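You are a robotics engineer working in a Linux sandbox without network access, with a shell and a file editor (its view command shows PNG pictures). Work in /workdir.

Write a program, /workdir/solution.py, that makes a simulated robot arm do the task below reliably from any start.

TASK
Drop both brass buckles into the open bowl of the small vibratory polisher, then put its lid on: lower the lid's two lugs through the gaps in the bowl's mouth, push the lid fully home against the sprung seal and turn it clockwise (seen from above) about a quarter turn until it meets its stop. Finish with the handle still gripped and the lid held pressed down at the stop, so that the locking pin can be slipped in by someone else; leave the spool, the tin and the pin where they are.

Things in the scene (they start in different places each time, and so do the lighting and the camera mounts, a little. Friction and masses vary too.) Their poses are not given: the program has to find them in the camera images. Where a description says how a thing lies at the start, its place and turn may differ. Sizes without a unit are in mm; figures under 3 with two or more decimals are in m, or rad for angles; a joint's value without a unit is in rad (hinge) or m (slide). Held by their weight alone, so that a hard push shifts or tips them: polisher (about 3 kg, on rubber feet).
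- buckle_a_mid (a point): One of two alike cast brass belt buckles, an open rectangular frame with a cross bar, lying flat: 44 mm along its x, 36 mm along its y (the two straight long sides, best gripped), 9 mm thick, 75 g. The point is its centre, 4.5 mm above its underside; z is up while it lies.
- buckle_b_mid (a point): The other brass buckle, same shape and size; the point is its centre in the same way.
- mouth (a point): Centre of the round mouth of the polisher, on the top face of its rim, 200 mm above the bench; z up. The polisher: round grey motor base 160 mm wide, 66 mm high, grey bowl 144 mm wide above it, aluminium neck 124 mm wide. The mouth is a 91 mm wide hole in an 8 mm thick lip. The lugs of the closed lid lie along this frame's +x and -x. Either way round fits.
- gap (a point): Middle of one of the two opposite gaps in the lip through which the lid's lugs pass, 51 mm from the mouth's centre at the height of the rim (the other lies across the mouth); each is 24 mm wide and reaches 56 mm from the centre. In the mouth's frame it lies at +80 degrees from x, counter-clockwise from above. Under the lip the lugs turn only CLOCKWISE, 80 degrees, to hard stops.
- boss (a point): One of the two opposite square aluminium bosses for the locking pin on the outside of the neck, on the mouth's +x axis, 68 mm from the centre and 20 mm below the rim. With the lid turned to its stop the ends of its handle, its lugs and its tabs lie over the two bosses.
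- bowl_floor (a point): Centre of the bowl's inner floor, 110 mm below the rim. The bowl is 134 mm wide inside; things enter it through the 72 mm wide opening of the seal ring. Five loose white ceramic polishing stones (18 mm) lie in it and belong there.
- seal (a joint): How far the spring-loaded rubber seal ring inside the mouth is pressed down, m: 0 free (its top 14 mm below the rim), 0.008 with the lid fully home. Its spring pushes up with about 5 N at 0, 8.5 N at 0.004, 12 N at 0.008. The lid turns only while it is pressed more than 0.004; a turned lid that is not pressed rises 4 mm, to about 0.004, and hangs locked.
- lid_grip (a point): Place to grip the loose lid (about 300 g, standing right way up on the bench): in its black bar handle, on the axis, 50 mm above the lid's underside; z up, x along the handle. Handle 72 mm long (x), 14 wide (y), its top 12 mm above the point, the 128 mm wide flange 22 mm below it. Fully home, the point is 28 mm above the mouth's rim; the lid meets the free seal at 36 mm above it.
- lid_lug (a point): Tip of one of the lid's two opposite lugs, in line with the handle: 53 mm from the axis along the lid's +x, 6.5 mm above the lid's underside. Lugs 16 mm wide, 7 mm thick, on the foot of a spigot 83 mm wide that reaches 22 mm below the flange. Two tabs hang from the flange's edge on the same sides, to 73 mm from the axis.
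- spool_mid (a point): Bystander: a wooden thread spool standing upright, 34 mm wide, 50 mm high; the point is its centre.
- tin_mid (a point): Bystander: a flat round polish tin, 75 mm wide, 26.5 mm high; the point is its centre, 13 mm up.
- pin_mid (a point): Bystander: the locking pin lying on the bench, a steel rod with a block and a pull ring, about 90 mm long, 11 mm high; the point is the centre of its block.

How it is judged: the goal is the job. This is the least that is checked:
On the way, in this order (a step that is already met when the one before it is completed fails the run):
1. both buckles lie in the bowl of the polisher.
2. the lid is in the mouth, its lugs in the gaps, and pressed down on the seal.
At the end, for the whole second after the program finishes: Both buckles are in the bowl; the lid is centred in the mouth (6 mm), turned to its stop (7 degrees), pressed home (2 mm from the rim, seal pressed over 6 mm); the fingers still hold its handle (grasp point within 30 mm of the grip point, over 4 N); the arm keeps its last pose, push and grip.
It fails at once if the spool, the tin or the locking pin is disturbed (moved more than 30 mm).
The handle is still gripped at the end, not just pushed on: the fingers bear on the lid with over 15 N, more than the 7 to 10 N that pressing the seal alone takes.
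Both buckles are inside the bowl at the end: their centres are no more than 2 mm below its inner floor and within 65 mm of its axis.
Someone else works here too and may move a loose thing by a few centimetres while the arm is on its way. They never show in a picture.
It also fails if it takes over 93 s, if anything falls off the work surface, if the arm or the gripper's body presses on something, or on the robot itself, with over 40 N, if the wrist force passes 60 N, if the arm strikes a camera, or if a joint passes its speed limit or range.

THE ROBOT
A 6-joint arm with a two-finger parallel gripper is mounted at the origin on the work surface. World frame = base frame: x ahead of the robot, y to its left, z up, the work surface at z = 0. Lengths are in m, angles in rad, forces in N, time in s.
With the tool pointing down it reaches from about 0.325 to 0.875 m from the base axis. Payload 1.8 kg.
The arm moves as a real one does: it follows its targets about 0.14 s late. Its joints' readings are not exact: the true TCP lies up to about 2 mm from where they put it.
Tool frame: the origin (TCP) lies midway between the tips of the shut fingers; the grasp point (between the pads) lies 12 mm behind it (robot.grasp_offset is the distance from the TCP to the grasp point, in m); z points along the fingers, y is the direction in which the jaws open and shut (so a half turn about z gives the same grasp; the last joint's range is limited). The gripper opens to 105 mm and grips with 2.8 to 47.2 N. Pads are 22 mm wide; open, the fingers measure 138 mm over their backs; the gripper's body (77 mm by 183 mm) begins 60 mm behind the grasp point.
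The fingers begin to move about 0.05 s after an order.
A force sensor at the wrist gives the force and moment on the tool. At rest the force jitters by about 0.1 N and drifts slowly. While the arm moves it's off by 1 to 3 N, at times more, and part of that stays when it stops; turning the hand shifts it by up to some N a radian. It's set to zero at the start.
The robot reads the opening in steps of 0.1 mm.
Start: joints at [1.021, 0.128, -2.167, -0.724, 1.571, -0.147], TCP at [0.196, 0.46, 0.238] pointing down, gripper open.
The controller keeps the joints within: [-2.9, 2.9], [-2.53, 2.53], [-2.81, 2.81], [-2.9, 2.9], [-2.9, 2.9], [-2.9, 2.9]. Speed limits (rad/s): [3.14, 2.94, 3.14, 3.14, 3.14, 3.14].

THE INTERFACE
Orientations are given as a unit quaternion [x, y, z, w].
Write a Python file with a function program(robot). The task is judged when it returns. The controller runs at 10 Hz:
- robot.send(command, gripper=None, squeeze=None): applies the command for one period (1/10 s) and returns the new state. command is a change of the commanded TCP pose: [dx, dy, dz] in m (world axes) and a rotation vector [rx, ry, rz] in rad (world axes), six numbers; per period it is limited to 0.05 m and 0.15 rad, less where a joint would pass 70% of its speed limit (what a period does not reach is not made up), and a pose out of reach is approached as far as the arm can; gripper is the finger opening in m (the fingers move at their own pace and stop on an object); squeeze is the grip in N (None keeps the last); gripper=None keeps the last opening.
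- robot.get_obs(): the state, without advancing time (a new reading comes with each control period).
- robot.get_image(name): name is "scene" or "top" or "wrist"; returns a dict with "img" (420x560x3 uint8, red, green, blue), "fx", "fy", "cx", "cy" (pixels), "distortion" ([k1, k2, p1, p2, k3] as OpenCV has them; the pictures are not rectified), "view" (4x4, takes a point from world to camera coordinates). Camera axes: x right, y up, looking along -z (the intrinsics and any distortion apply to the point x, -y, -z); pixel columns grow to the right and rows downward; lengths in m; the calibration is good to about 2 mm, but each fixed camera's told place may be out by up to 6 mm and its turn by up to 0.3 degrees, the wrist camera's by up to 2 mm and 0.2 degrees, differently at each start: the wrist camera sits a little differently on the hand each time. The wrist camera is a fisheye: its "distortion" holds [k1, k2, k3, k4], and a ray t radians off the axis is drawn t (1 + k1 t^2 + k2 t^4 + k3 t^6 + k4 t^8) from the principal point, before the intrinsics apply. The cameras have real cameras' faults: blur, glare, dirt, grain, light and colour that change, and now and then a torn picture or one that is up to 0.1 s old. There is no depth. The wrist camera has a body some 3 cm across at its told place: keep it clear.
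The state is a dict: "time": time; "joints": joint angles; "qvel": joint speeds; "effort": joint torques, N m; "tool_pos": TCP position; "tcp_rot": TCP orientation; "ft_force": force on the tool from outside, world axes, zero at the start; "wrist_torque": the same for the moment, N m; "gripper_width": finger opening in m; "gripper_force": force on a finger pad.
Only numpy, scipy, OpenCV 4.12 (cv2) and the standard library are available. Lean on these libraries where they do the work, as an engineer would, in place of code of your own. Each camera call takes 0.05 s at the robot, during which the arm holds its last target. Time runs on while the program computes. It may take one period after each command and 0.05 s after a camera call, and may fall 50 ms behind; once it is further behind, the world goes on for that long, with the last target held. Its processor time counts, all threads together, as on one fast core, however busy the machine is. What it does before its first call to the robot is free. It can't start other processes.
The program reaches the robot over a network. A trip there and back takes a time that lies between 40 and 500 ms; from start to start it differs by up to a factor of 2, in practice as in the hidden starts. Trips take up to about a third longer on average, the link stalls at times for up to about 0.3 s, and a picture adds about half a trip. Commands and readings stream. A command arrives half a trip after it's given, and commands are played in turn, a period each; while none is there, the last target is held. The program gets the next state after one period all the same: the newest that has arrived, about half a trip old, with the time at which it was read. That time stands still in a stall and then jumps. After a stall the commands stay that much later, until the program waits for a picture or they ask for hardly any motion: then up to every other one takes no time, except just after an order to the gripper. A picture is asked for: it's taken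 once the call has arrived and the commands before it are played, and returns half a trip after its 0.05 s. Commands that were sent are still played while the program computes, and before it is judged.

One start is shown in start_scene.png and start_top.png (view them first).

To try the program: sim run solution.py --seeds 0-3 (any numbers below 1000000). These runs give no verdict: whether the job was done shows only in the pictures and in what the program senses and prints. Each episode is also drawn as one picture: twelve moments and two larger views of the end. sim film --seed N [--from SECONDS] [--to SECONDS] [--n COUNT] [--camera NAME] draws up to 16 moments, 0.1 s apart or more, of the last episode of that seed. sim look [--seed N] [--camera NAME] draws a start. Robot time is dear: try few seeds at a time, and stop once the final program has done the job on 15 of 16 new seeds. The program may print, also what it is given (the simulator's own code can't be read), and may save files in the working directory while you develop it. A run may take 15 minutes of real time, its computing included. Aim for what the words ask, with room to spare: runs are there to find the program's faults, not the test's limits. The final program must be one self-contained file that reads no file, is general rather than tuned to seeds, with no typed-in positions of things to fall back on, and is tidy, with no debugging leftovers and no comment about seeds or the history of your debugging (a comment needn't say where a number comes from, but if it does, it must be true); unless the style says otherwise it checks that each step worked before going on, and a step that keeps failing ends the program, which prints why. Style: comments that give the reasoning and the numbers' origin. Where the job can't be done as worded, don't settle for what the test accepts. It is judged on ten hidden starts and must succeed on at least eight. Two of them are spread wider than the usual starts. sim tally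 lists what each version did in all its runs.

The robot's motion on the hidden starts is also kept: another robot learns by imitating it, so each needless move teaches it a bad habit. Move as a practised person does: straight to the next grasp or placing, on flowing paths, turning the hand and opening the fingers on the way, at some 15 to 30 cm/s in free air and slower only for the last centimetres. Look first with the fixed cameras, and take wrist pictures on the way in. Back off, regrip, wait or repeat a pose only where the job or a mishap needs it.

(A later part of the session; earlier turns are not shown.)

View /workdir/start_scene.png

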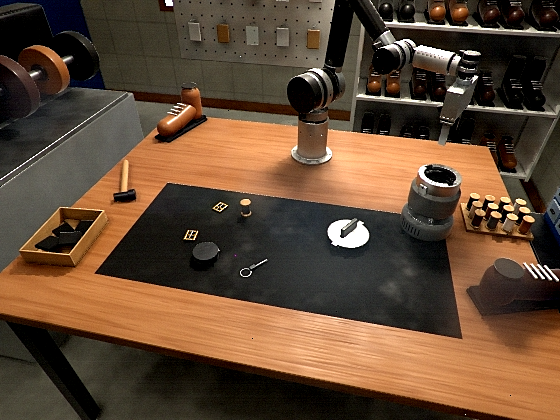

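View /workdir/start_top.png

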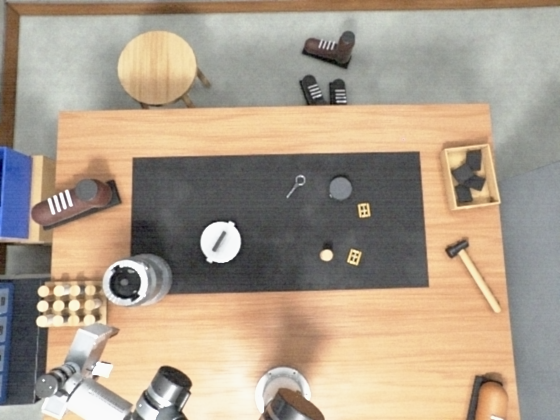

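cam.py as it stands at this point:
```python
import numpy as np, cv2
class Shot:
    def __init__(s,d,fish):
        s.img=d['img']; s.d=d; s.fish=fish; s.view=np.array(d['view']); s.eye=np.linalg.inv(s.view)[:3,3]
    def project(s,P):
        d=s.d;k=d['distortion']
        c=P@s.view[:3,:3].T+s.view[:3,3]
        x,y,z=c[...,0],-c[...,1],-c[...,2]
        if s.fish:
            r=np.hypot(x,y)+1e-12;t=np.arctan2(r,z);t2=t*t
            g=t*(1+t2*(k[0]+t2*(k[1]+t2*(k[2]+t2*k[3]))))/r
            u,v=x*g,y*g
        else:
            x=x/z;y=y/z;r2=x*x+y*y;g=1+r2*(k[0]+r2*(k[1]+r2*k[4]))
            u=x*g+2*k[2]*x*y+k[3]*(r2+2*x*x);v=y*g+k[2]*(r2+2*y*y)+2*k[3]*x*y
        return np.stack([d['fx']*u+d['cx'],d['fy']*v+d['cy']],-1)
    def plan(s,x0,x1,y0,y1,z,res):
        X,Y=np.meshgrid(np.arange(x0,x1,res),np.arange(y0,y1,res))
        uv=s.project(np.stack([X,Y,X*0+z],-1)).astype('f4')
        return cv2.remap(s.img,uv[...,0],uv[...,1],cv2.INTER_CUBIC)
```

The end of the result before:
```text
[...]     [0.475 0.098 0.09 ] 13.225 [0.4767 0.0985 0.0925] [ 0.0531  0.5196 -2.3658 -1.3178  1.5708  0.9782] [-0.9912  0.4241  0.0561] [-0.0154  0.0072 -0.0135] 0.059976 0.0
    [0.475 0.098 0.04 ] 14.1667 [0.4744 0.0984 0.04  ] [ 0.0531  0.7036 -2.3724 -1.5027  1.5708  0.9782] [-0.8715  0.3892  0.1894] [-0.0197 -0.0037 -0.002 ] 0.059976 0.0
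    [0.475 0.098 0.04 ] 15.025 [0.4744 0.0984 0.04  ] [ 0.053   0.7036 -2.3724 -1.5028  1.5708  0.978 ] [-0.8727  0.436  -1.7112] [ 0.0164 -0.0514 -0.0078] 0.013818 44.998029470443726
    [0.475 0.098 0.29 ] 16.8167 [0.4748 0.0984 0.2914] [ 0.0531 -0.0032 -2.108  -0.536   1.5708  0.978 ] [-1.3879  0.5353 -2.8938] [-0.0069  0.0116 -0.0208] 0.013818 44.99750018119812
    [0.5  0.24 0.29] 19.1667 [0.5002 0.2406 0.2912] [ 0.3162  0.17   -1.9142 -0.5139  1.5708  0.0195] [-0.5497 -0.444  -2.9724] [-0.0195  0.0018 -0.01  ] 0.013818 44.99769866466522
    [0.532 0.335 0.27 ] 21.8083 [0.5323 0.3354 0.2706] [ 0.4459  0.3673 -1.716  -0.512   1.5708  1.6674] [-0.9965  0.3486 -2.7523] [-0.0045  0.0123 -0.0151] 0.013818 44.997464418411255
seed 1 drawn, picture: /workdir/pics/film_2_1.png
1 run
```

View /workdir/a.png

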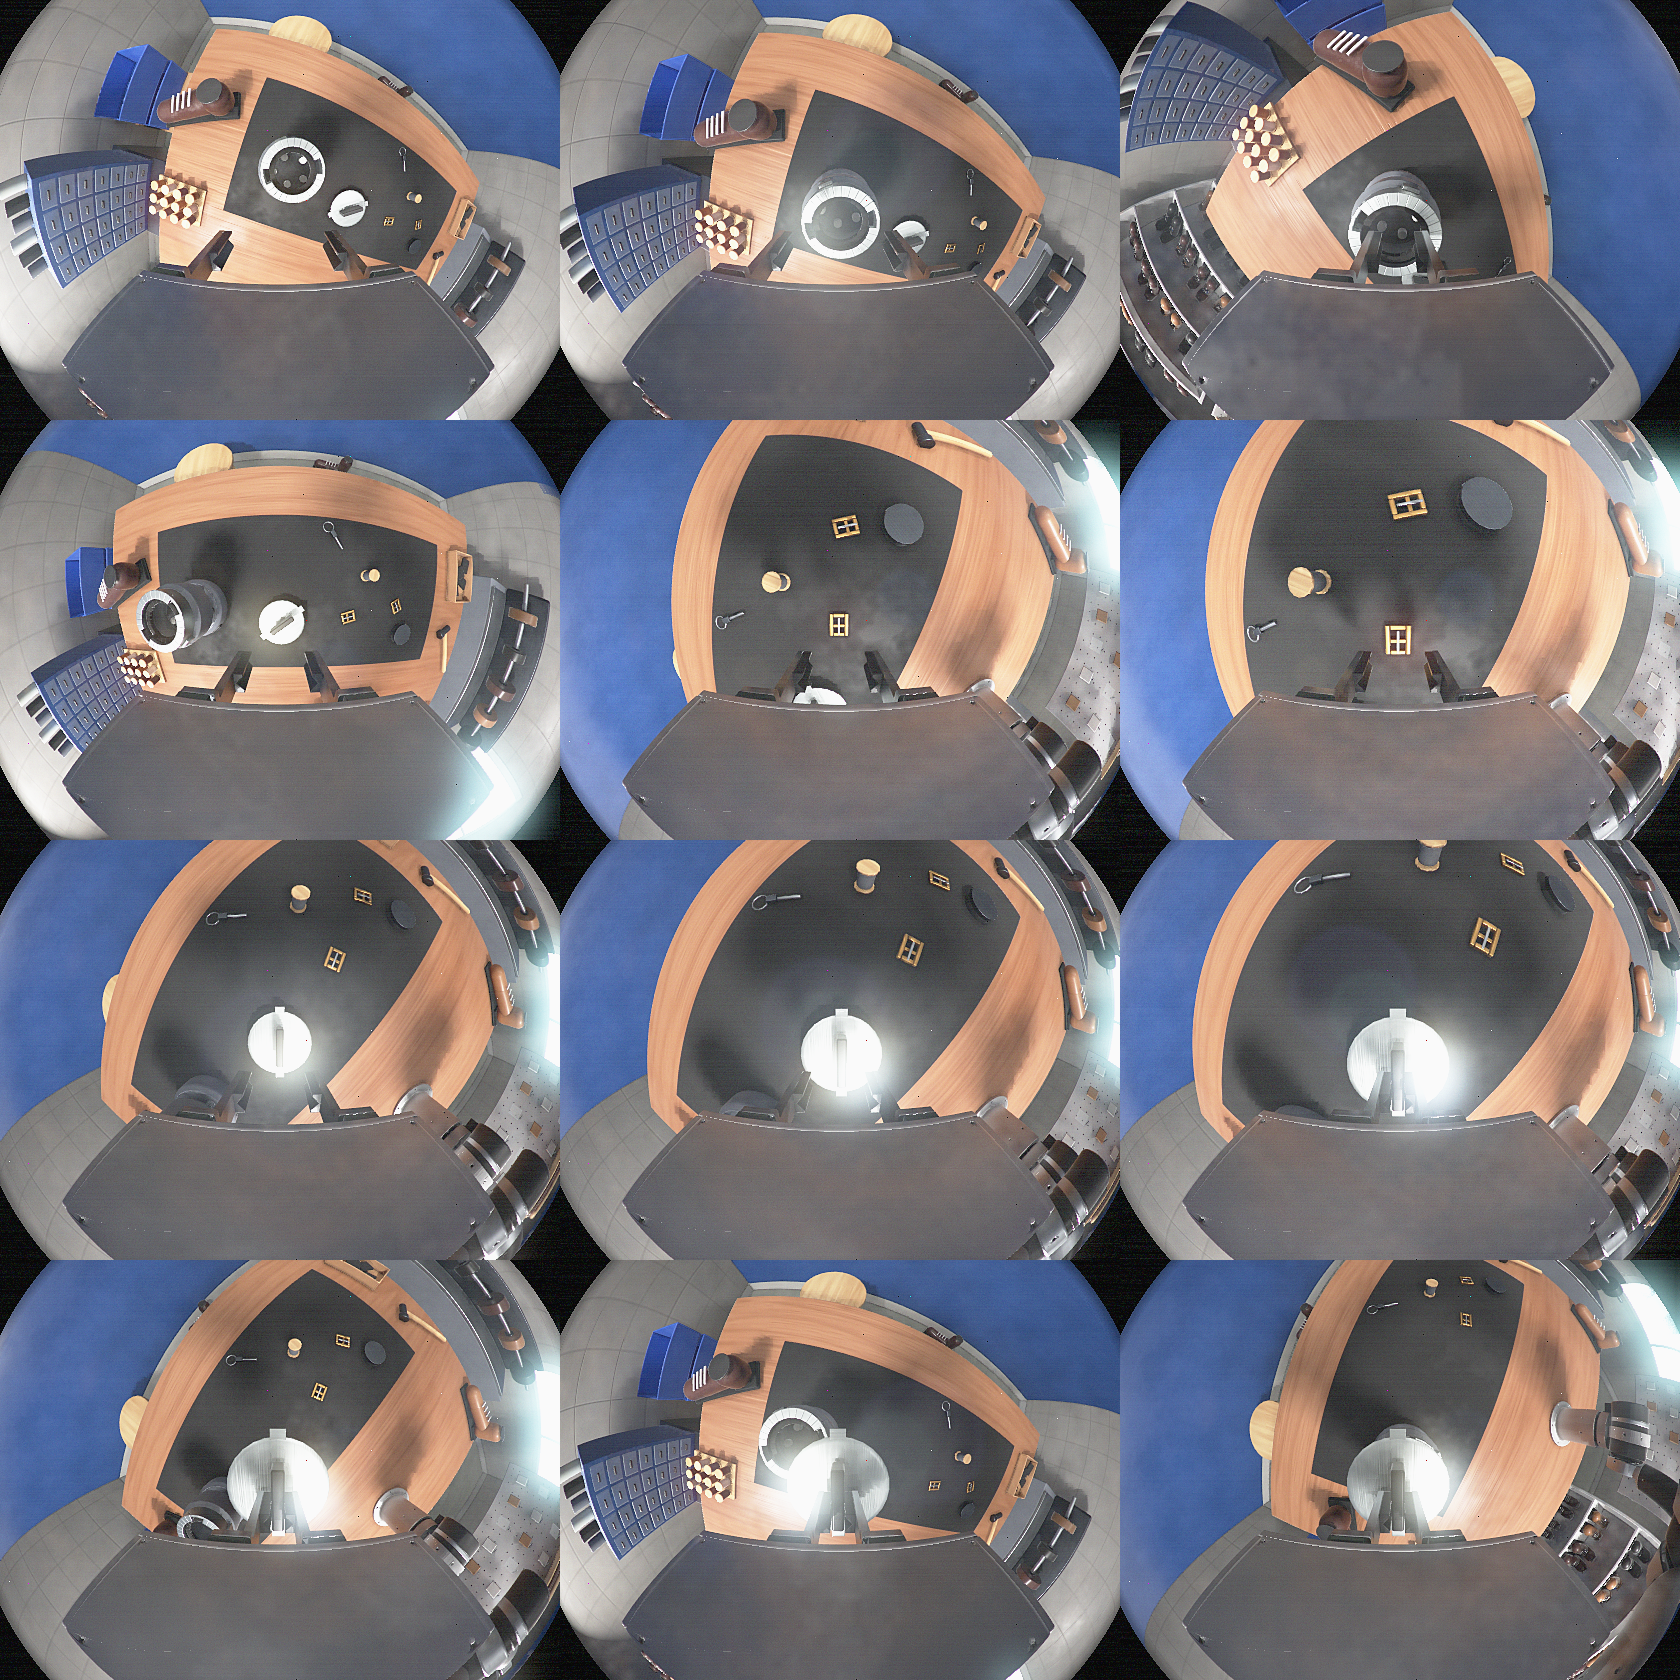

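```bash
cd /workdir; python3 -c "
from cam import *;import pickle
D=pickle.load(open('d/w1.pkl','rb'))
def c(i,x,y,z,r=.1): return cv2.resize(Shot(D[i][0],1).plan(x-r,x+r,y-r,y+r,z,r/250),(500,500))
T=[c(i,.532,.335,.2) for i in (0,1,2,3)]+[c(i,.489,-.104,.009,.05) for i in (4,5)]+[c(i,.475,.098,.028) for i in (3,6,7,8,9)]+[c(11,.532,.335,.2)]
cv2.imwrite('a.png',np.vstack([np.hstack(T[i:i+4]) for i in (0,4,8)])[...,::-1])
from scipy.spatial.transform import Rotation as R
np.set_printoptions(precision=4,suppress=True)
for im,o in D:
  r=R.from_quat(o['tcp_rot']).as_matrix();C=np.linalg.inv(im['view']);print(r.T@(C[:3,3]-o['tool_pos']),R.from_matrix(r.T@C[:3,:3]).as_rotvec(),r[:,2])
"
```

View /workdir/a.png

```text
[ 0.0817  0.0009 -0.1541] [2.0574 2.0547 0.3182] [ 0.001   0.0005 -1.    ]
[ 0.0817  0.0009 -0.1541] [2.0568 2.0549 0.3185] [-0.0022 -0.001  -1.    ]
[ 0.0819  0.001  -0.1552] [2.0571 2.0559 0.3158] [ 0.0029  0.0014 -1.    ]
[ 0.0818  0.0009 -0.1543] [2.0577 2.0549 0.3177] [ 0.0001  0.     -1.    ]
[ 0.0817  0.0009 -0.1542] [2.0573 2.0546 0.3181] [ 0.0011 -0.0004 -1.    ]
[ 0.0817  0.0009 -0.1541] [2.0571 2.0547 0.3181] [-0.0019  0.0007 -1.    ]
[ 0.0816  0.0011 -0.1539] [2.0569 2.0547 0.318 ] [-0.0004 -0.     -1.    ]
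[ 0.082   0.0005 -0.1543] [2.0573 2.0549 0.3182] [ 0.0031  0.0002 -1.    ]
[ 0.0817  0.0009 -0.1541] [2.057  2.0547 0.3181] [-0.0025 -0.0001 -1.    ]
[ 0.0817  0.0009 -0.1542] [2.0572 2.0549 0.3182] [-0.0025 -0.0001 -1.    ]
[ 0.0816  0.001  -0.1538] [2.0571 2.0548 0.3181] [ 0.0019  0.0001 -1.    ]
[ 0.0817  0.0009 -0.1541] [2.0569 2.0552 0.3183] [ 0.0005  0.0002 -1.    ]
[ 0.0817  0.0008 -0.1542] [2.0576 2.0545 0.3181] [-0.0005 -0.0002 -1.    ]
```

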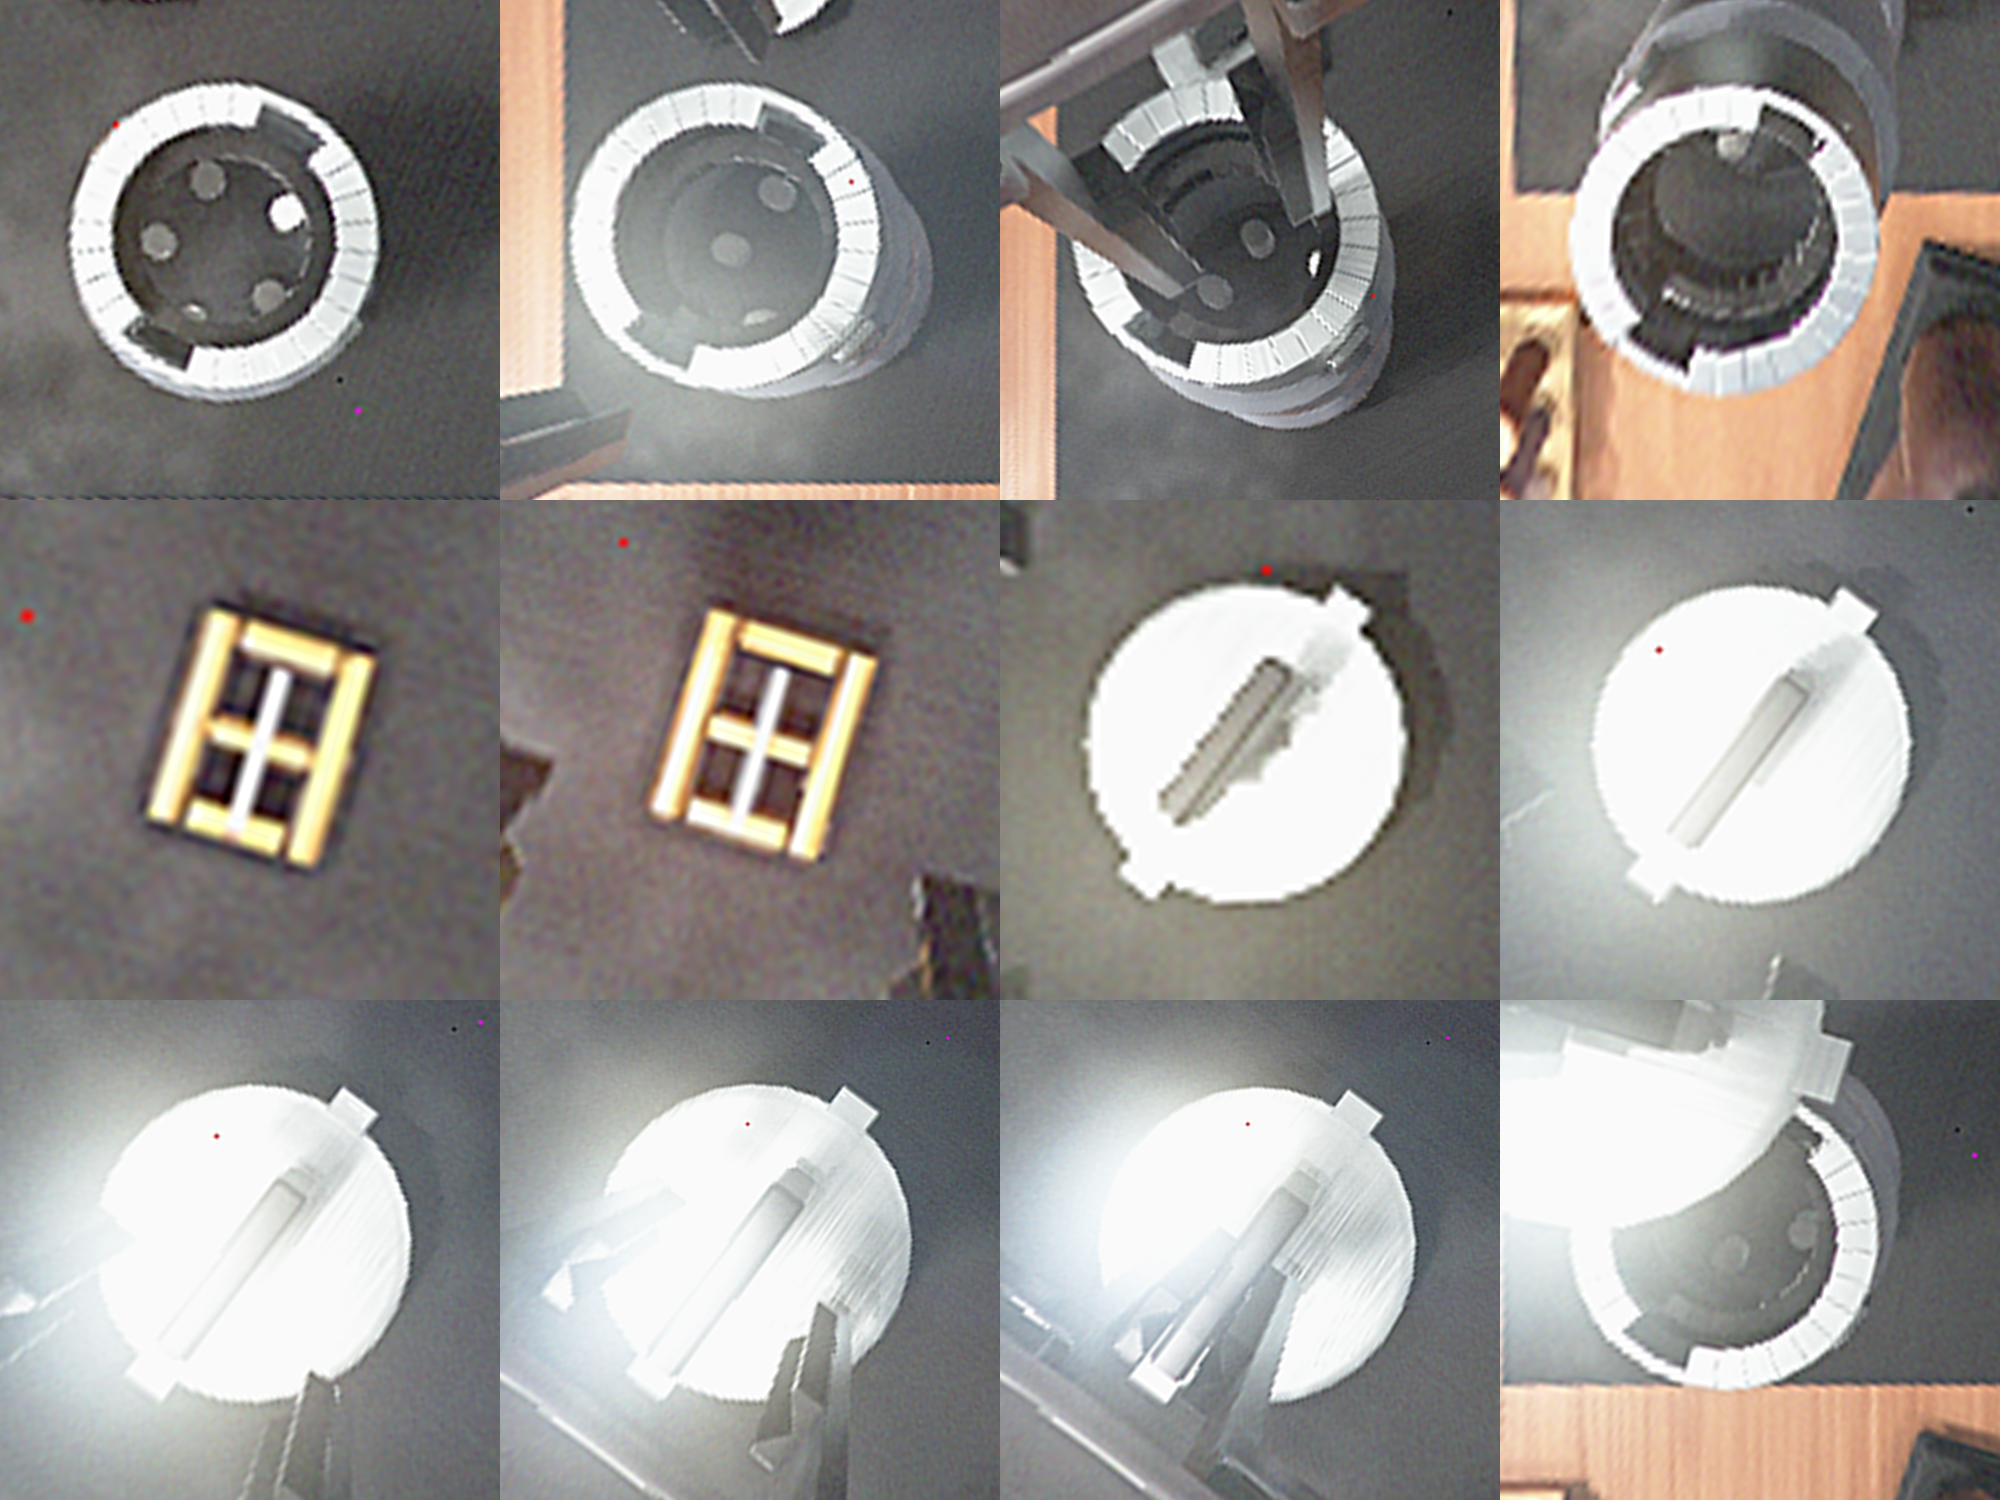

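```bash
cd /workdir; mkdir -p L; time (for s in $(seq 100 159); do f=$(sim look --seed $s --camera top | awk '{print $2}'); mv $f L/top_$s.png; done); python3 -c "
import cv2,numpy as np,glob
I=[cv2.imread(f)[120:330,70:470] for f in sorted(glob.glob('L/top*'))]
cv2.imwrite('a.png',np.vstack([np.hstack(I[i:i+5]) for i in range(0,30,5)]))
cv2.imwrite('b.png',np.vstack([np.hstack(I[i:i+5]) for i in range(30,60,5)]))"
```

View /workdir/a.png

View /workdir/b.png

```text

real	4m4.608s
user	0m2.165s
sys	0m0.655s
```

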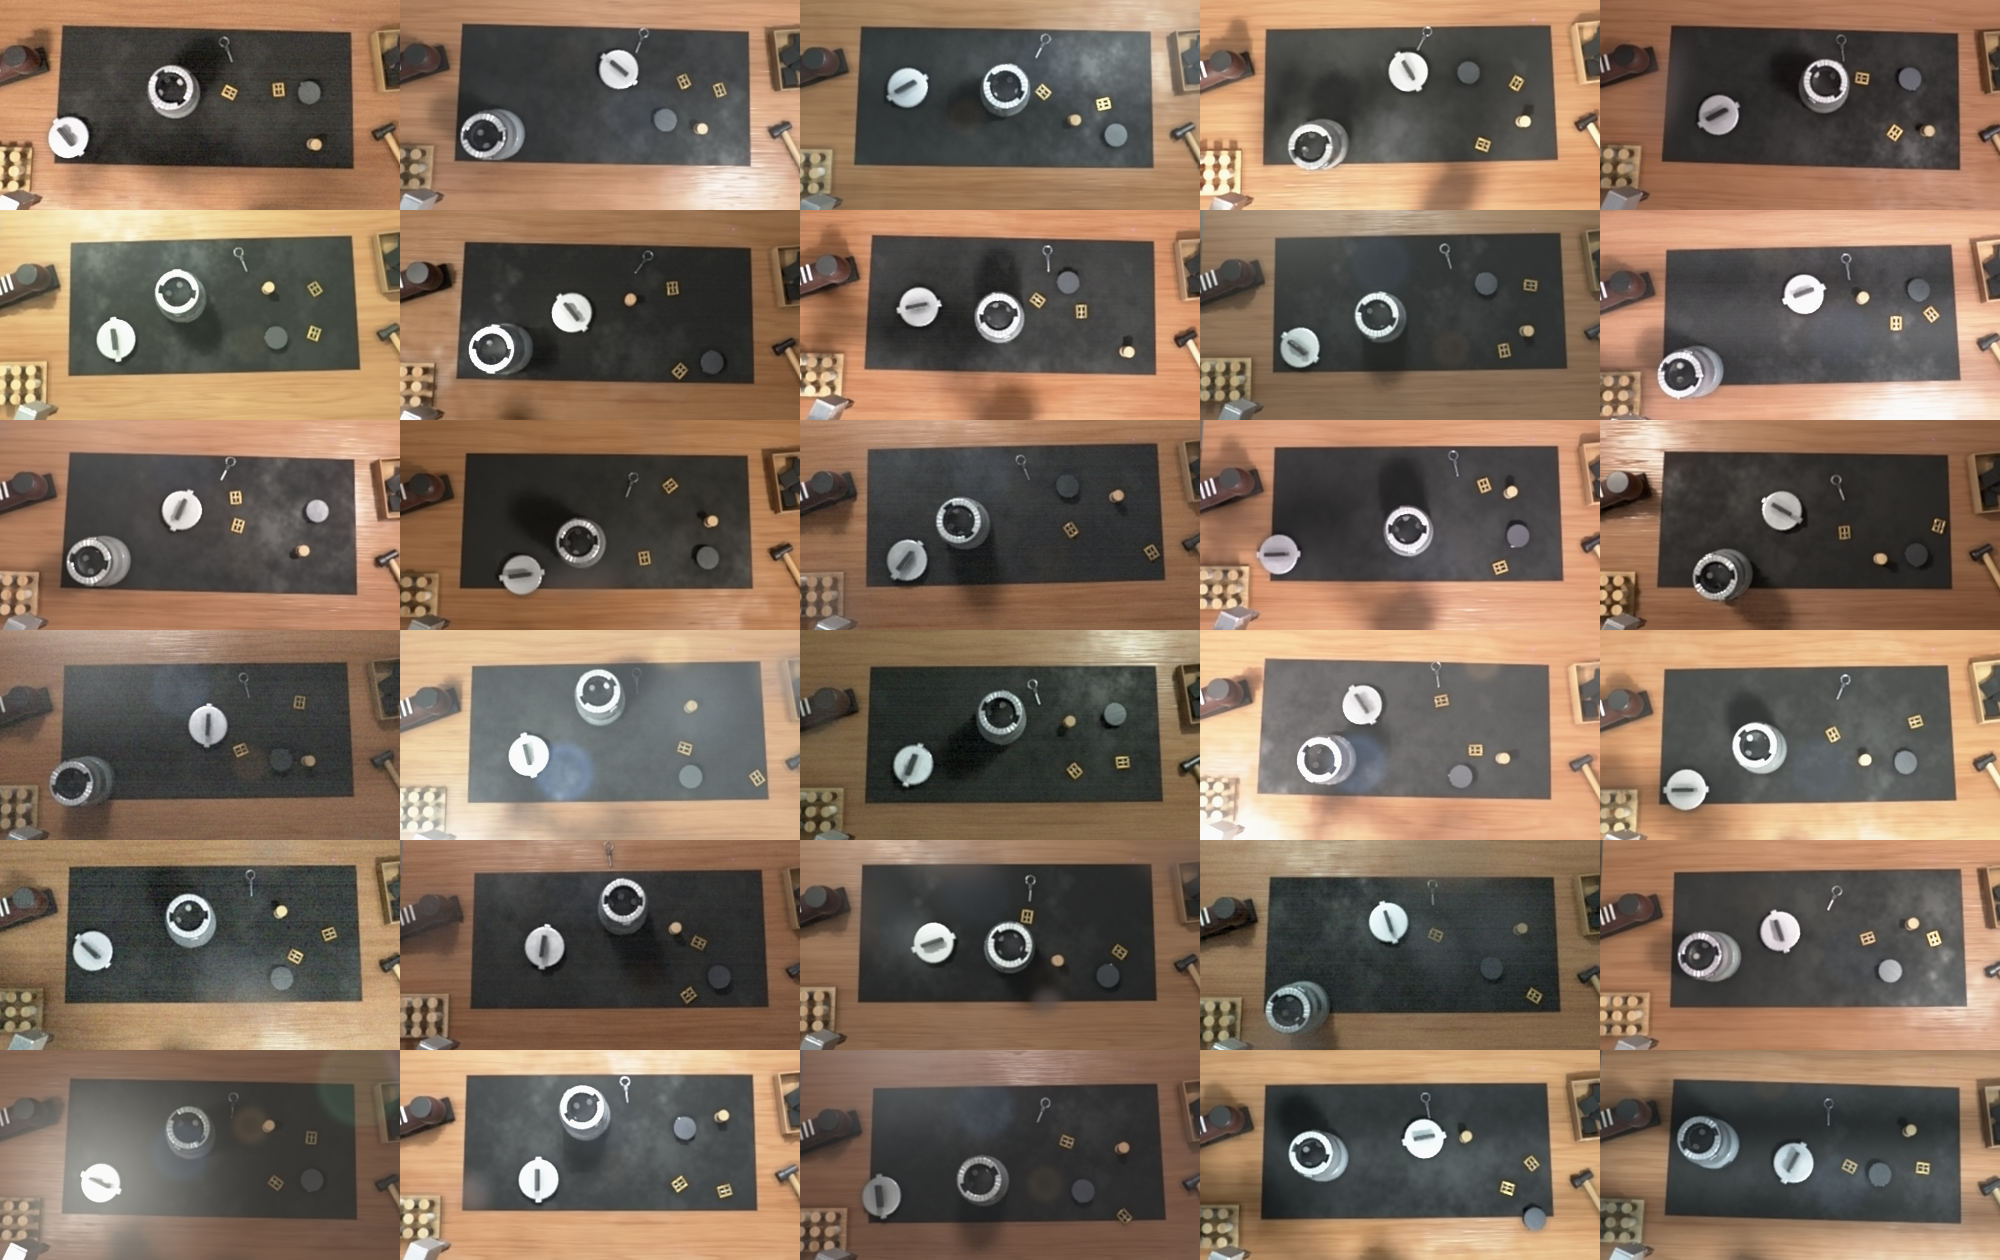

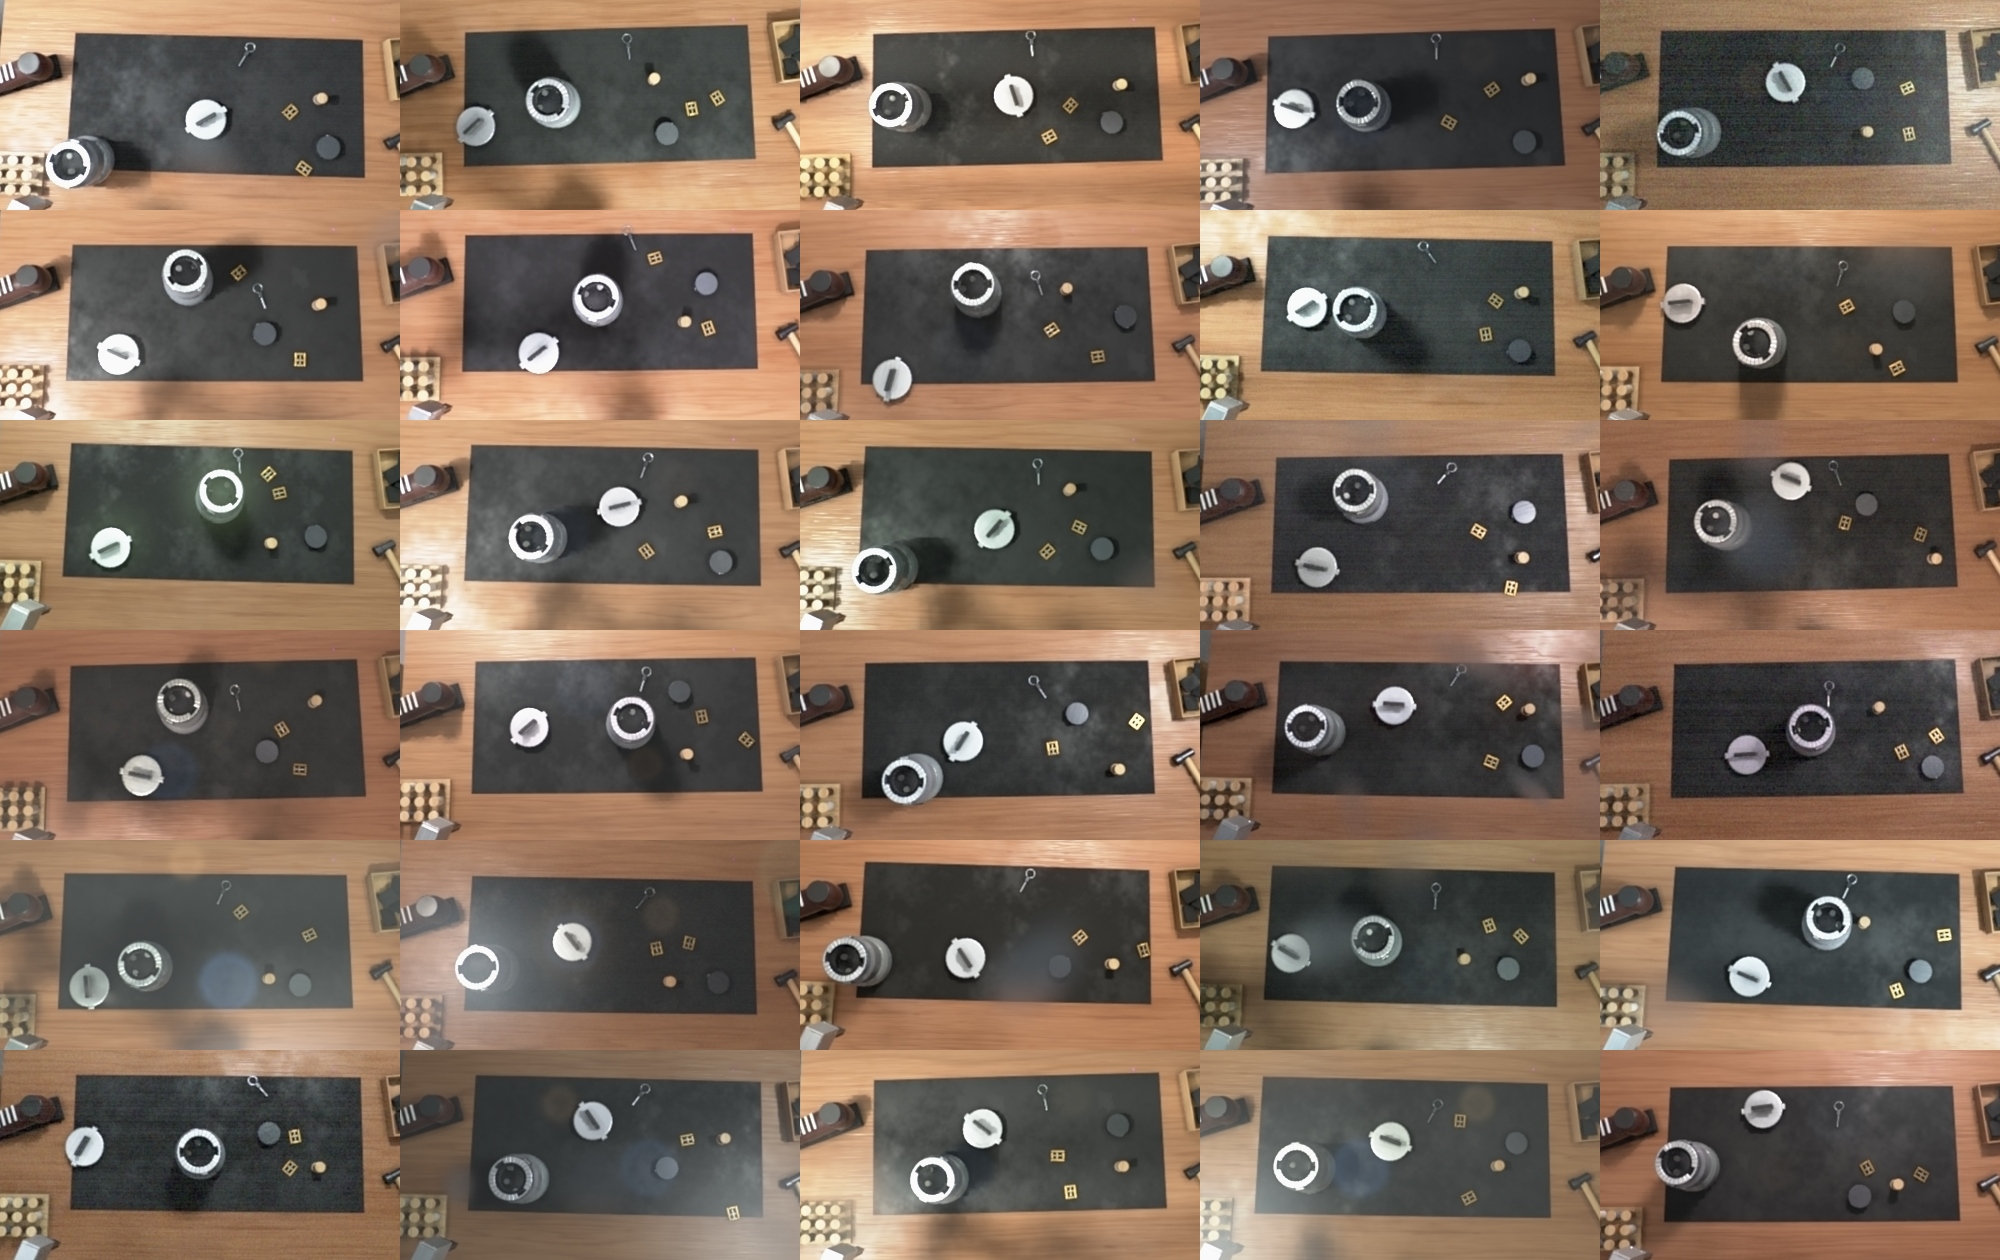

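```bash
cd /workdir; sim film --seed 1 --from 9 --to 15 --n 4 --camera scene
```

```bash
cd /workdir; cat > p1_vision.py <<'E'
"""Drop two buckles into the polisher, then fit its bayonet lid and hold it at the stop.

Things are found by fitting their known outlines to the pictures: first roughly with the
fixed cameras, then closely with the wrist camera on the way in. The lid is seated and
turned by feel. Lengths are in m, angles in rad, forces in N. A pose of the hand is
(x, y, z, yaw, lean) of the TCP; a place of a thing is (x, y, yaw).
"""
from collections import namedtuple

import cv2
import numpy as np
from scipy.ndimage import gaussian_filter1d
from scipy.spatial import ConvexHull
from scipy.spatial.transform import Rotation

cv2.setNumThreads(1)  # all threads count against the clock, so more of them gain nothing

# Sizes from the task's description.
RIM_Z = 0.200
BUCKLE_LENGTH, BUCKLE_WIDTH = 0.044, 0.036
HANDLE_WIDTH = 0.014
GRIP_Z = 0.050       # the lid's grip point above its underside
FLANGE_Z = 0.028     # the top of its flange, 22 mm below that point
HOME_DEPTH = 0.022   # the lid's underside below the rim when fully home
LOCK_TURN = np.radians(80)


class Failure(Exception):
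    """A step has kept failing; the text says which and how."""


def rot2(angle):
    c, s = np.cos(angle), np.sin(angle)
    return np.array([[c, -s], [s, c]])


def wrap_half(angle):
    """The angle in [-90, 90) degrees: every thing here looks the same after a half turn."""
    return (angle + np.pi / 2) % np.pi - np.pi / 2


# ---------------------------------------------------------------- outlines

# edges: rows of (x, y, nx, ny), the normal pointing to the bright side. z: their height.
# colour: the mix of red, green and blue in which they stand out. turns: how many yaws
# the search has to try (one for a round thing, whose yaw is found afterwards).
Outline = namedtuple("Outline", "name edges z colour turns")
EDGE_STEP = 0.002  # about one pixel


def line(a, b, normal):
    count = max(2, round(np.linalg.norm(np.subtract(b, a)) / EDGE_STEP) + 1)
    return np.c_[np.linspace(a, b, count), np.tile(normal, (count, 1))]


def arc(radius, start, bright_outside):
    """An arc from the angle `start` to the y axis."""
    step = 1.5 * EDGE_STEP / radius
    angles = np.arange(np.pi / 2 - step / 2, start, -step)
    radial = np.c_[np.cos(angles), np.sin(angles)]
    return np.c_[radius * radial, radial if bright_outside else -radial]


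def mirrored(*parts):
    """The whole outline from its first quadrant."""
    quarter = np.vstack(parts)
    return np.vstack([quarter * [sx, sy, sx, sy] for sx in (1, -1) for sy in (1, -1)])


# Brass is brightest in red and green. The windows' edges were measured in wrist pictures.
BUCKLE = Outline("buckle", mirrored(
    line((0.001, 0.018), (0.020, 0.018), (0, -1)),
    line((0.022, 0.001), (0.022, 0.016), (-1, 0)),
    line((0.005, 0.0115), (0.014, 0.0115), (0, 1)),
    line((0.016, 0.004), (0.016, 0.009), (1, 0)),
    line((0.0028, 0.004), (0.0028, 0.009), (-1, 0)),
), 0.006, (0.5, 0.5, 0.0), 18)

# Aluminium is told best from both the dark mat and the orange bench in blue.
# The lid is its flange and two tabs (16 mm wide in the pictures); x is along the handle.
LID = Outline("lid", mirrored(
    arc(0.064, 0.16, False),
    line((0.066, 0.008), (0.072, 0.008), (0, -1)),
    line((0.073, 0.001), (0.073, 0.007), (-1, 0)),
), FLANGE_Z, (0.0, 0.2, 0.8), 1)

# The top face of the rim, with x through the gaps (which look 28 mm wide in the pictures).
MOUTH = Outline("polisher's mouth", mirrored(
    arc(0.062, 0.0, False),
    arc(0.0455, 0.36, True),
    line((0.046, 0.014), (0.053, 0.014), (0, 1)),
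    line((0.055, 0.001), (0.0545, 0.011), (1, 0)),
), RIM_Z, (0.0, 0.2, 0.8), 1)


# ---------------------------------------------------------------- pictures

# score: 1 if every visible edge is sharp and runs the right way, about 0 by chance.
Sighting = namedtuple("Sighting", "place score")


class Picture:
    """One camera picture, which can be sampled at points of the world."""

    def __init__(self, shot, fisheye=False, hand_frame=None, blockers=()):
        self.rgb = shot["img"].astype(np.float32)
        self.focal = np.array([shot["fx"], shot["fy"]])
        self.centre = np.array([shot["cx"], shot["cy"]])
        self.distortion = np.asarray(shot["distortion"], float)
        self.view = np.asarray(shot["view"], float)
        self.eye = np.linalg.inv(self.view)[:3, 3]
        self.fisheye = fisheye
        self.hand_frame = hand_frame  # 4x4, tool to world
        self.blockers = blockers      # boxes in the tool frame that hide what is behind them

    def pixels(self, points):
        """The lens models, written out: OpenCV's own also compute Jacobians, which is
        too slow for whole grids between two commands."""
        x, y, z = np.moveaxis((points @ self.view[:3, :3].T + self.view[:3, 3]) * [1, -1, -1], -1, 0)
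        k = self.distortion
        if self.fisheye:
            r = np.hypot(x, y) + 1e-12
            t = np.arctan2(r, z)
            gain = t / r * np.polyval([k[3], k[2], k[1], k[0], 1], t * t)
            u, v = x * gain, y * gain
        else:
            x, y = x / z, y / z
            r2 = x * x + y * y
            gain = np.polyval([k[4], k[1], k[0], 1], r2)
            u = x * gain + 2 * k[2] * x * y + k[3] * (r2 + 2 * x * x)
            v = y * gain + 2 * k[3] * x * y + k[2] * (r2 + 2 * y * y)
        return (np.stack([u, v], -1) * self.focal + self.centre).astype(np.float32)

    def visible(self, xy, z):
        """Whether the line of sight to each point misses the hand (slab test on its boxes)."""
        clear = np.ones(xy.shape[:-1], bool)
        if self.blockers:
            turn, origin = self.hand_frame[:3, :3], self.hand_frame[:3, 3]
            eye = (self.eye - origin) @ turn
            rays = np.moveaxis((at_height(xy, z) - self.eye) @ turn, -1, 0) + 1e-12
            for low, high in self.blockers:
                enter, leave = 0.0, 1.0
                for axis in range(3):
                    a, b = (low[axis] - eye[axis]) / rays[axis], (high[axis] - eye[axis]) / rays[axis]
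                    enter = np.maximum(enter, np.minimum(a, b))
                    leave = np.minimum(leave, np.maximum(a, b))
                clear &= enter > leave
        return clear

    def sample(self, outline, xy):
        """Brightness, in the outline's colour, at a 2-D array of points of its plane."""
        rgb = cv2.remap(self.rgb, self.pixels(at_height(xy, outline.z)), None, cv2.INTER_LINEAR,
                        borderMode=cv2.BORDER_REPLICATE)
        return rgb @ np.float32(outline.colour)

    def pixel_size(self, xy, z):
        return np.linalg.norm(self.eye - [xy[0], xy[1], z]) / self.focal[0]


def at_height(xy, z):
    return np.concatenate([xy, np.full(xy.shape[:-1] + (1,), z)], -1)


def placed(outline, place):
    """Points and normals of the outline at a place."""
    turn = rot2(place[2])
    return outline.edges[:, :2] @ turn.T + place[:2], outline.edges[:, 2:] @ turn.T


class EdgeMap:
    """Edge directions in an outline's plane, seen as if from straight above. Only their
    direction counts once they are well above the grain, so light and glare matter little."""

    GRAIN = 3.0  # grey levels a cell

    def __init__(self, picture, outline, low, high, cell):
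        self.outline, self.cell = outline, cell
        self.border = int(np.abs(outline.edges[:, :2]).max() * 1.25 / cell) + 2
        self.origin = np.asarray(low) - self.border * cell
        axes = [np.arange(a, b + self.border * cell, cell) for a, b in zip(self.origin, high)]
        grid = np.stack(np.meshgrid(*axes), -1)
        plan = cv2.GaussianBlur(picture.sample(outline, grid), (0, 0), 0.7)
        slope = np.dstack([cv2.Sobel(plan, -1, 1, 0), cv2.Sobel(plan, -1, 0, 1)]) / 8
        weight = picture.visible(grid, outline.z) / (np.linalg.norm(slope, axis=2) + self.GRAIN)
        self.field = (slope * weight[..., None]).astype(np.float32)

    def peaks(self, count):
        """The best-matching places, at least a buckle's width apart."""
        yaws = np.arange(self.outline.turns) * np.pi / self.outline.turns
        scores = []
        for yaw in yaws:
            points, normals = placed(self.outline, np.array([0, 0, yaw]))
            kernel = np.zeros((2 * self.border + 1,) * 2 + (2,), np.float32)
            columns, rows = (np.round(points / self.cell).astype(int) + self.border).T
            np.add.at(kernel, (rows, columns), normals)
            scores.append(cv2.matchTemplate(self.field, kernel, cv2.TM_CCORR))
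        best = np.max(scores, axis=0)
        for _ in range(count):
            column, row = cv2.minMaxLoc(best)[3]
            yaw = yaws[np.argmax([s[row, column] for s in scores])]
            yield np.array([*(self.origin + (np.array([column, row]) + self.border) * self.cell), yaw])
            cv2.circle(best, (column, row), int(BUCKLE_WIDTH / self.cell), -1e9, -1)

    def agreement(self, places):
        """For each place, how well each edge point of the outline is borne out."""
        points, normals = np.array([placed(self.outline, p) for p in places]).transpose(1, 0, 2, 3)
        cells = ((points - self.origin) / self.cell).astype(np.float32)
        return (cv2.remap(self.field, cells, None, cv2.INTER_LINEAR) * normals).sum(-1)

    def best_yaw(self, place):
        places = [np.array([*place[:2], yaw]) for yaw in np.radians(np.arange(0, 180, 3))]
        return places[np.argmax(self.agreement(places).sum(1))]


def snap(picture, outline, place, reaches=(3.0, 1.5)):
    """Move a place until the outline lies on the picture's edges, to a fraction of a pixel.
    Each point seeks the steepest rise along its normal within a reach (in pixels). A fourth
    unknown takes up the swelling of bright things; stray edges are weighted down."""
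    pixel = picture.pixel_size(place, outline.z)
    for reach in reaches:
        points, normals = placed(outline, place)
        offsets = np.arange(-reach, reach + 0.01, 0.25) * pixel
        profile = picture.sample(outline, points[:, None] + offsets[:, None] * normals[:, None])
        rise = gaussian_filter1d(profile, 2.0, axis=1, order=1, mode="nearest")
        peak = rise.max(1)
        crest = np.maximum(rise - 0.6 * peak[:, None], 0) + 1e-9
        shift = crest @ offsets / crest.sum(1)
        trust = np.clip(peak / max(np.median(peak), 0.5), 0, 1) ** 2 * picture.visible(points, outline.z)
        arm = points - place[:2]
        # The yaw's column is scaled to a length at 50 mm, so that one damping suits all.
        rows = np.c_[normals, (arm[:, 0] * normals[:, 1] - arm[:, 1] * normals[:, 0]) / 0.05, np.ones(len(arm))]
        step = np.zeros(4)
        for spread in (reach, 1.0, 0.5, 0.5):
            weighted = rows.T * trust / (1 + ((shift - rows @ step) / (spread * pixel)) ** 2)
            step = np.linalg.solve(weighted @ rows + 0.05 * np.eye(4), weighted @ shift)
        place = place + step[:3] * [1, 1, 1 / 0.05]
    return place


def find(picture, outline, low, high, count=1):
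    """Sightings of the outline with their centre between two corners, best first."""
    cell = 0.002 if picture.fisheye else 0.0025  # near the size of each camera's pixels
    edges = EdgeMap(picture, outline, low, high, cell)
    sightings = []
    for place in edges.peaks(count):
        if outline.turns == 1:
            place = edges.best_yaw(snap(picture, outline, place, (2.0,)))
        place = snap(picture, outline, place, (2.0, 1.5, 1.5))
        seen = picture.visible(placed(outline, place)[0], outline.z)
        # Less than half an outline does not pin a thing down, however well it fits.
        score = edges.agreement([place])[0][seen].sum() / max(seen.sum(), len(seen) / 2)
        sightings.append(Sighting(place, score))
    return sorted(sightings, key=lambda s: -s.score)
E
cat > tv.py <<'E'
from p1_vision import *
import pickle,glob,time
np.set_printoptions(precision=3,suppress=True,linewidth=200)
D=pickle.load(open('d/p0.pkl','rb'))
ims=[]
for f in sorted(glob.glob('L/top*')):
    im=cv2.imread(f); sh=dict(D['top']); sh['img']=im[...,::-1]
    t=time.process_time();P=Picture(sh); out=f[6:9]
    im=cv2.resize(im,None,fx=2,fy=2,interpolation=cv2.INTER_CUBIC)
    for o,n in((MOUTH,1),(LID,1),(BUCKLE,2)):
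        S=find(P,o,(.27,-.56),(.82,.56),n+3)
        out+=f' | {o.name[:3]} '+str(np.array([s.score for s in S[:n+1]]))
        for s in S[:n]:
            for u in P.pixels(at_height(placed(o,s.place)[0],o.z)): im[int(u[1]*2+1),int(u[0]*2+1)]=(0,0,255)
        T=[]
    print(out,round(time.process_time()-t,2)); ims.append(im[250:640,180:900])
for k in range(4): cv2.imwrite(f'v{k}.png',np.vstack([np.hstack(ims[i:i+3]) for i in range(15*k,15*k+15,3)]))
E
OMP_NUM_THREADS=1 python3 tv.py
```

```text
picture: /workdir/pics/part_0_1.png
```

```text
100 | pol [0.912 0.207] | lid [0.908 0.324] | buc [0.836 0.831 0.428] 0.35
101 | pol [0.904 0.458] | lid [0.913 0.372] | buc [0.796 0.792 0.426] 0.32
102 | pol [0.928 0.256] | lid [0.904 0.352] | buc [0.828 0.828 0.411] 0.32
103 | pol [0.832 0.38 ] | lid [0.915 0.451] | buc [0.82  0.809 0.444] 0.32
104 | pol [0.926 0.318] | lid [0.896 0.352] | buc [0.841 0.825 0.365] 0.32
105 | pol [0.861 0.308] | lid [0.895 0.41 ] | buc [0.824 0.811 0.348] 0.32
106 | pol [0.909 0.306] | lid [0.913 0.34 ] | buc [0.799 0.783 0.304] 0.32
107 | pol [0.866 0.253] | lid [0.891 0.437] | buc [0.807 0.801 0.426] 0.32
108 | pol [0.912 0.288] | lid [0.859 0.476] | buc [0.798 0.796 0.425] 0.33
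109 | pol [0.891 0.425] | lid [0.911 0.433] | buc [0.836 0.832 0.376] 0.32
110 | pol [0.809 0.332] | lid [0.904 0.495] | buc [0.828 0.827 0.384] 0.32
111 | pol [0.847 0.273] | lid [0.872 0.441] | buc [0.796 0.775 0.397] 0.34
112 | pol [0.913 0.262] | lid [0.889 0.451] | buc [0.777 0.768 0.435] 0.34
113 | pol [0.879 0.328] | lid [0.825 0.439] | buc [0.837 0.827 0.407] 0.34
114 | pol [0.87  0.298] | lid [0.905 0.504] | buc [0.765 0.741 0.403] 0.33
115 | pol [0.697 0.347] | lid [0.892 0.534] | buc [0.768 0.757 0.357] 0.33
116 | pol [0.907 0.386] | lid [0.898 0.391] | buc [0.789 0.783 0.345] 0.32
117 | pol [0.893 0.211] | lid [0.887 0.399] | buc [0.822 0.787 0.362] 0.32
118 | pol [0.864 0.363] | lid [0.899 0.368] | buc [0.828 0.804 0.36 ] 0.31
119 | pol [0.883 0.294] | lid [0.897 0.459] | buc [0.819 0.805 0.374] 0.35
120 | pol [0.918 0.326] | lid [0.915 0.453] | buc [0.816 0.81  0.399] 0.35
121 | pol [0.916 0.263] | lid [0.908 0.389] | buc [0.78  0.755 0.372] 0.36
122 | pol [0.93  0.237] | lid [0.909 0.398] | buc [0.808 0.784 0.365] 0.36
123 | pol [0.836 0.314] | lid [0.907 0.557] | buc [0.795 0.731 0.376] 0.35
124 | pol [0.765 0.351] | lid [0.908 0.528] | buc [0.844 0.83  0.379] 0.34
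125 | pol [0.82 0.28] | lid [0.835 0.49 ] | buc [0.705 0.701 0.312] 0.34
126 | pol [0.906 0.292] | lid [0.915 0.414] | buc [0.805 0.805 0.434] 0.34
127 | pol [0.874 0.264] | lid [0.798 0.452] | buc [0.758 0.651 0.372] 0.35
128 | pol [0.843 0.335] | lid [0.891 0.478] | buc [0.803 0.795 0.363] 0.35
129 | pol [0.871 0.433] | lid [0.903 0.418] | buc [0.835 0.821 0.4  ] 0.35
130 | pol [0.754 0.495] | lid [0.916 0.41 ] | buc [0.82  0.808 0.386] 0.35
131 | pol [0.798 0.368] | lid [0.829 0.459] | buc [0.821 0.821 0.396] 0.35
132 | pol [0.687 0.346] | lid [0.907 0.44 ] | buc [0.82  0.802 0.416] 0.35
133 | pol [0.893 0.308] | lid [0.889 0.497] | buc [0.792 0.783 0.448] 0.35
134 | pol [0.897 0.295] | lid [0.897 0.478] | buc [0.824 0.8   0.47 ] 0.35
135 | pol [0.909 0.386] | lid [0.906 0.42 ] | buc [0.839 0.769 0.404] 0.35
136 | pol [0.895 0.243] | lid [0.901 0.411] | buc [0.834 0.826 0.319] 0.34
137 | pol [0.887 0.309] | lid [0.864 0.533] | buc [0.799 0.783 0.373] 0.34
138 | pol [0.918 0.275] | lid [0.902 0.433] | buc [0.802 0.797 0.43 ] 0.34
139 | pol [0.904 0.287] | lid [0.863 0.519] | buc [0.816 0.806 0.346] 0.35
140 | pol [0.896 0.316] | lid [0.901 0.385] | buc [0.786 0.786 0.338] 0.36
141 | pol [0.908 0.362] | lid [0.917 0.402] | buc [0.82  0.792 0.354] 0.36
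142 | pol [0.854 0.267] | lid [0.912 0.434] | buc [0.809 0.806 0.446] 0.35
143 | pol [0.902 0.447] | lid [0.882 0.453] | buc [0.855 0.839 0.415] 0.36
144 | pol [0.657 0.327] | lid [0.868 0.594] | buc [0.783 0.773 0.417] 0.35
145 | pol [0.885 0.281] | lid [0.874 0.457] | buc [0.761 0.746 0.392] 0.36
146 | pol [0.903 0.305] | lid [0.881 0.541] | buc [0.785 0.782 0.389] 0.35
147 | pol [0.878 0.332] | lid [0.909 0.521] | buc [0.844 0.818 0.414] 0.35
148 | pol [0.576 0.332] | lid [0.887 0.653] | buc [0.82  0.819 0.406] 0.36
149 | pol [0.896 0.206] | lid [0.867 0.55 ] | buc [0.84 0.82 0.44] 0.36
150 | pol [0.885 0.239] | lid [0.873 0.552] | buc [0.745 0.743 0.344] 0.35
151 | pol [0.748 0.248] | lid [0.86  0.466] | buc [0.765 0.724 0.305] 0.35
152 | pol [0.884 0.332] | lid [0.901 0.533] | buc [0.803 0.737 0.405] 0.35
153 | pol [0.818 0.203] | lid [0.847 0.459] | buc [0.807 0.803 0.416] 0.35
154 | pol [0.914 0.259] | lid [0.912 0.385] | buc [0.862 0.838 0.378] 0.35
155 | pol [0.921 0.247] | lid [0.885 0.466] | buc [0.841 0.818 0.369] 0.35
156 | pol [0.829 0.352] | lid [0.889 0.464] | buc [0.805 0.786 0.38 ] 0.34
157 | pol [0.846 0.363] | lid [0.905 0.403] | buc [0.832 0.82  0.373] 0.34
158 | pol [0.903 0.264] | lid [0.899 0.365] | buc [0.765 0.757 0.368] 0.34
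159 | pol [0.715 0.298] | lid [0.901 0.5  ] | buc [0.774 0.774 0.358] 0.35
```

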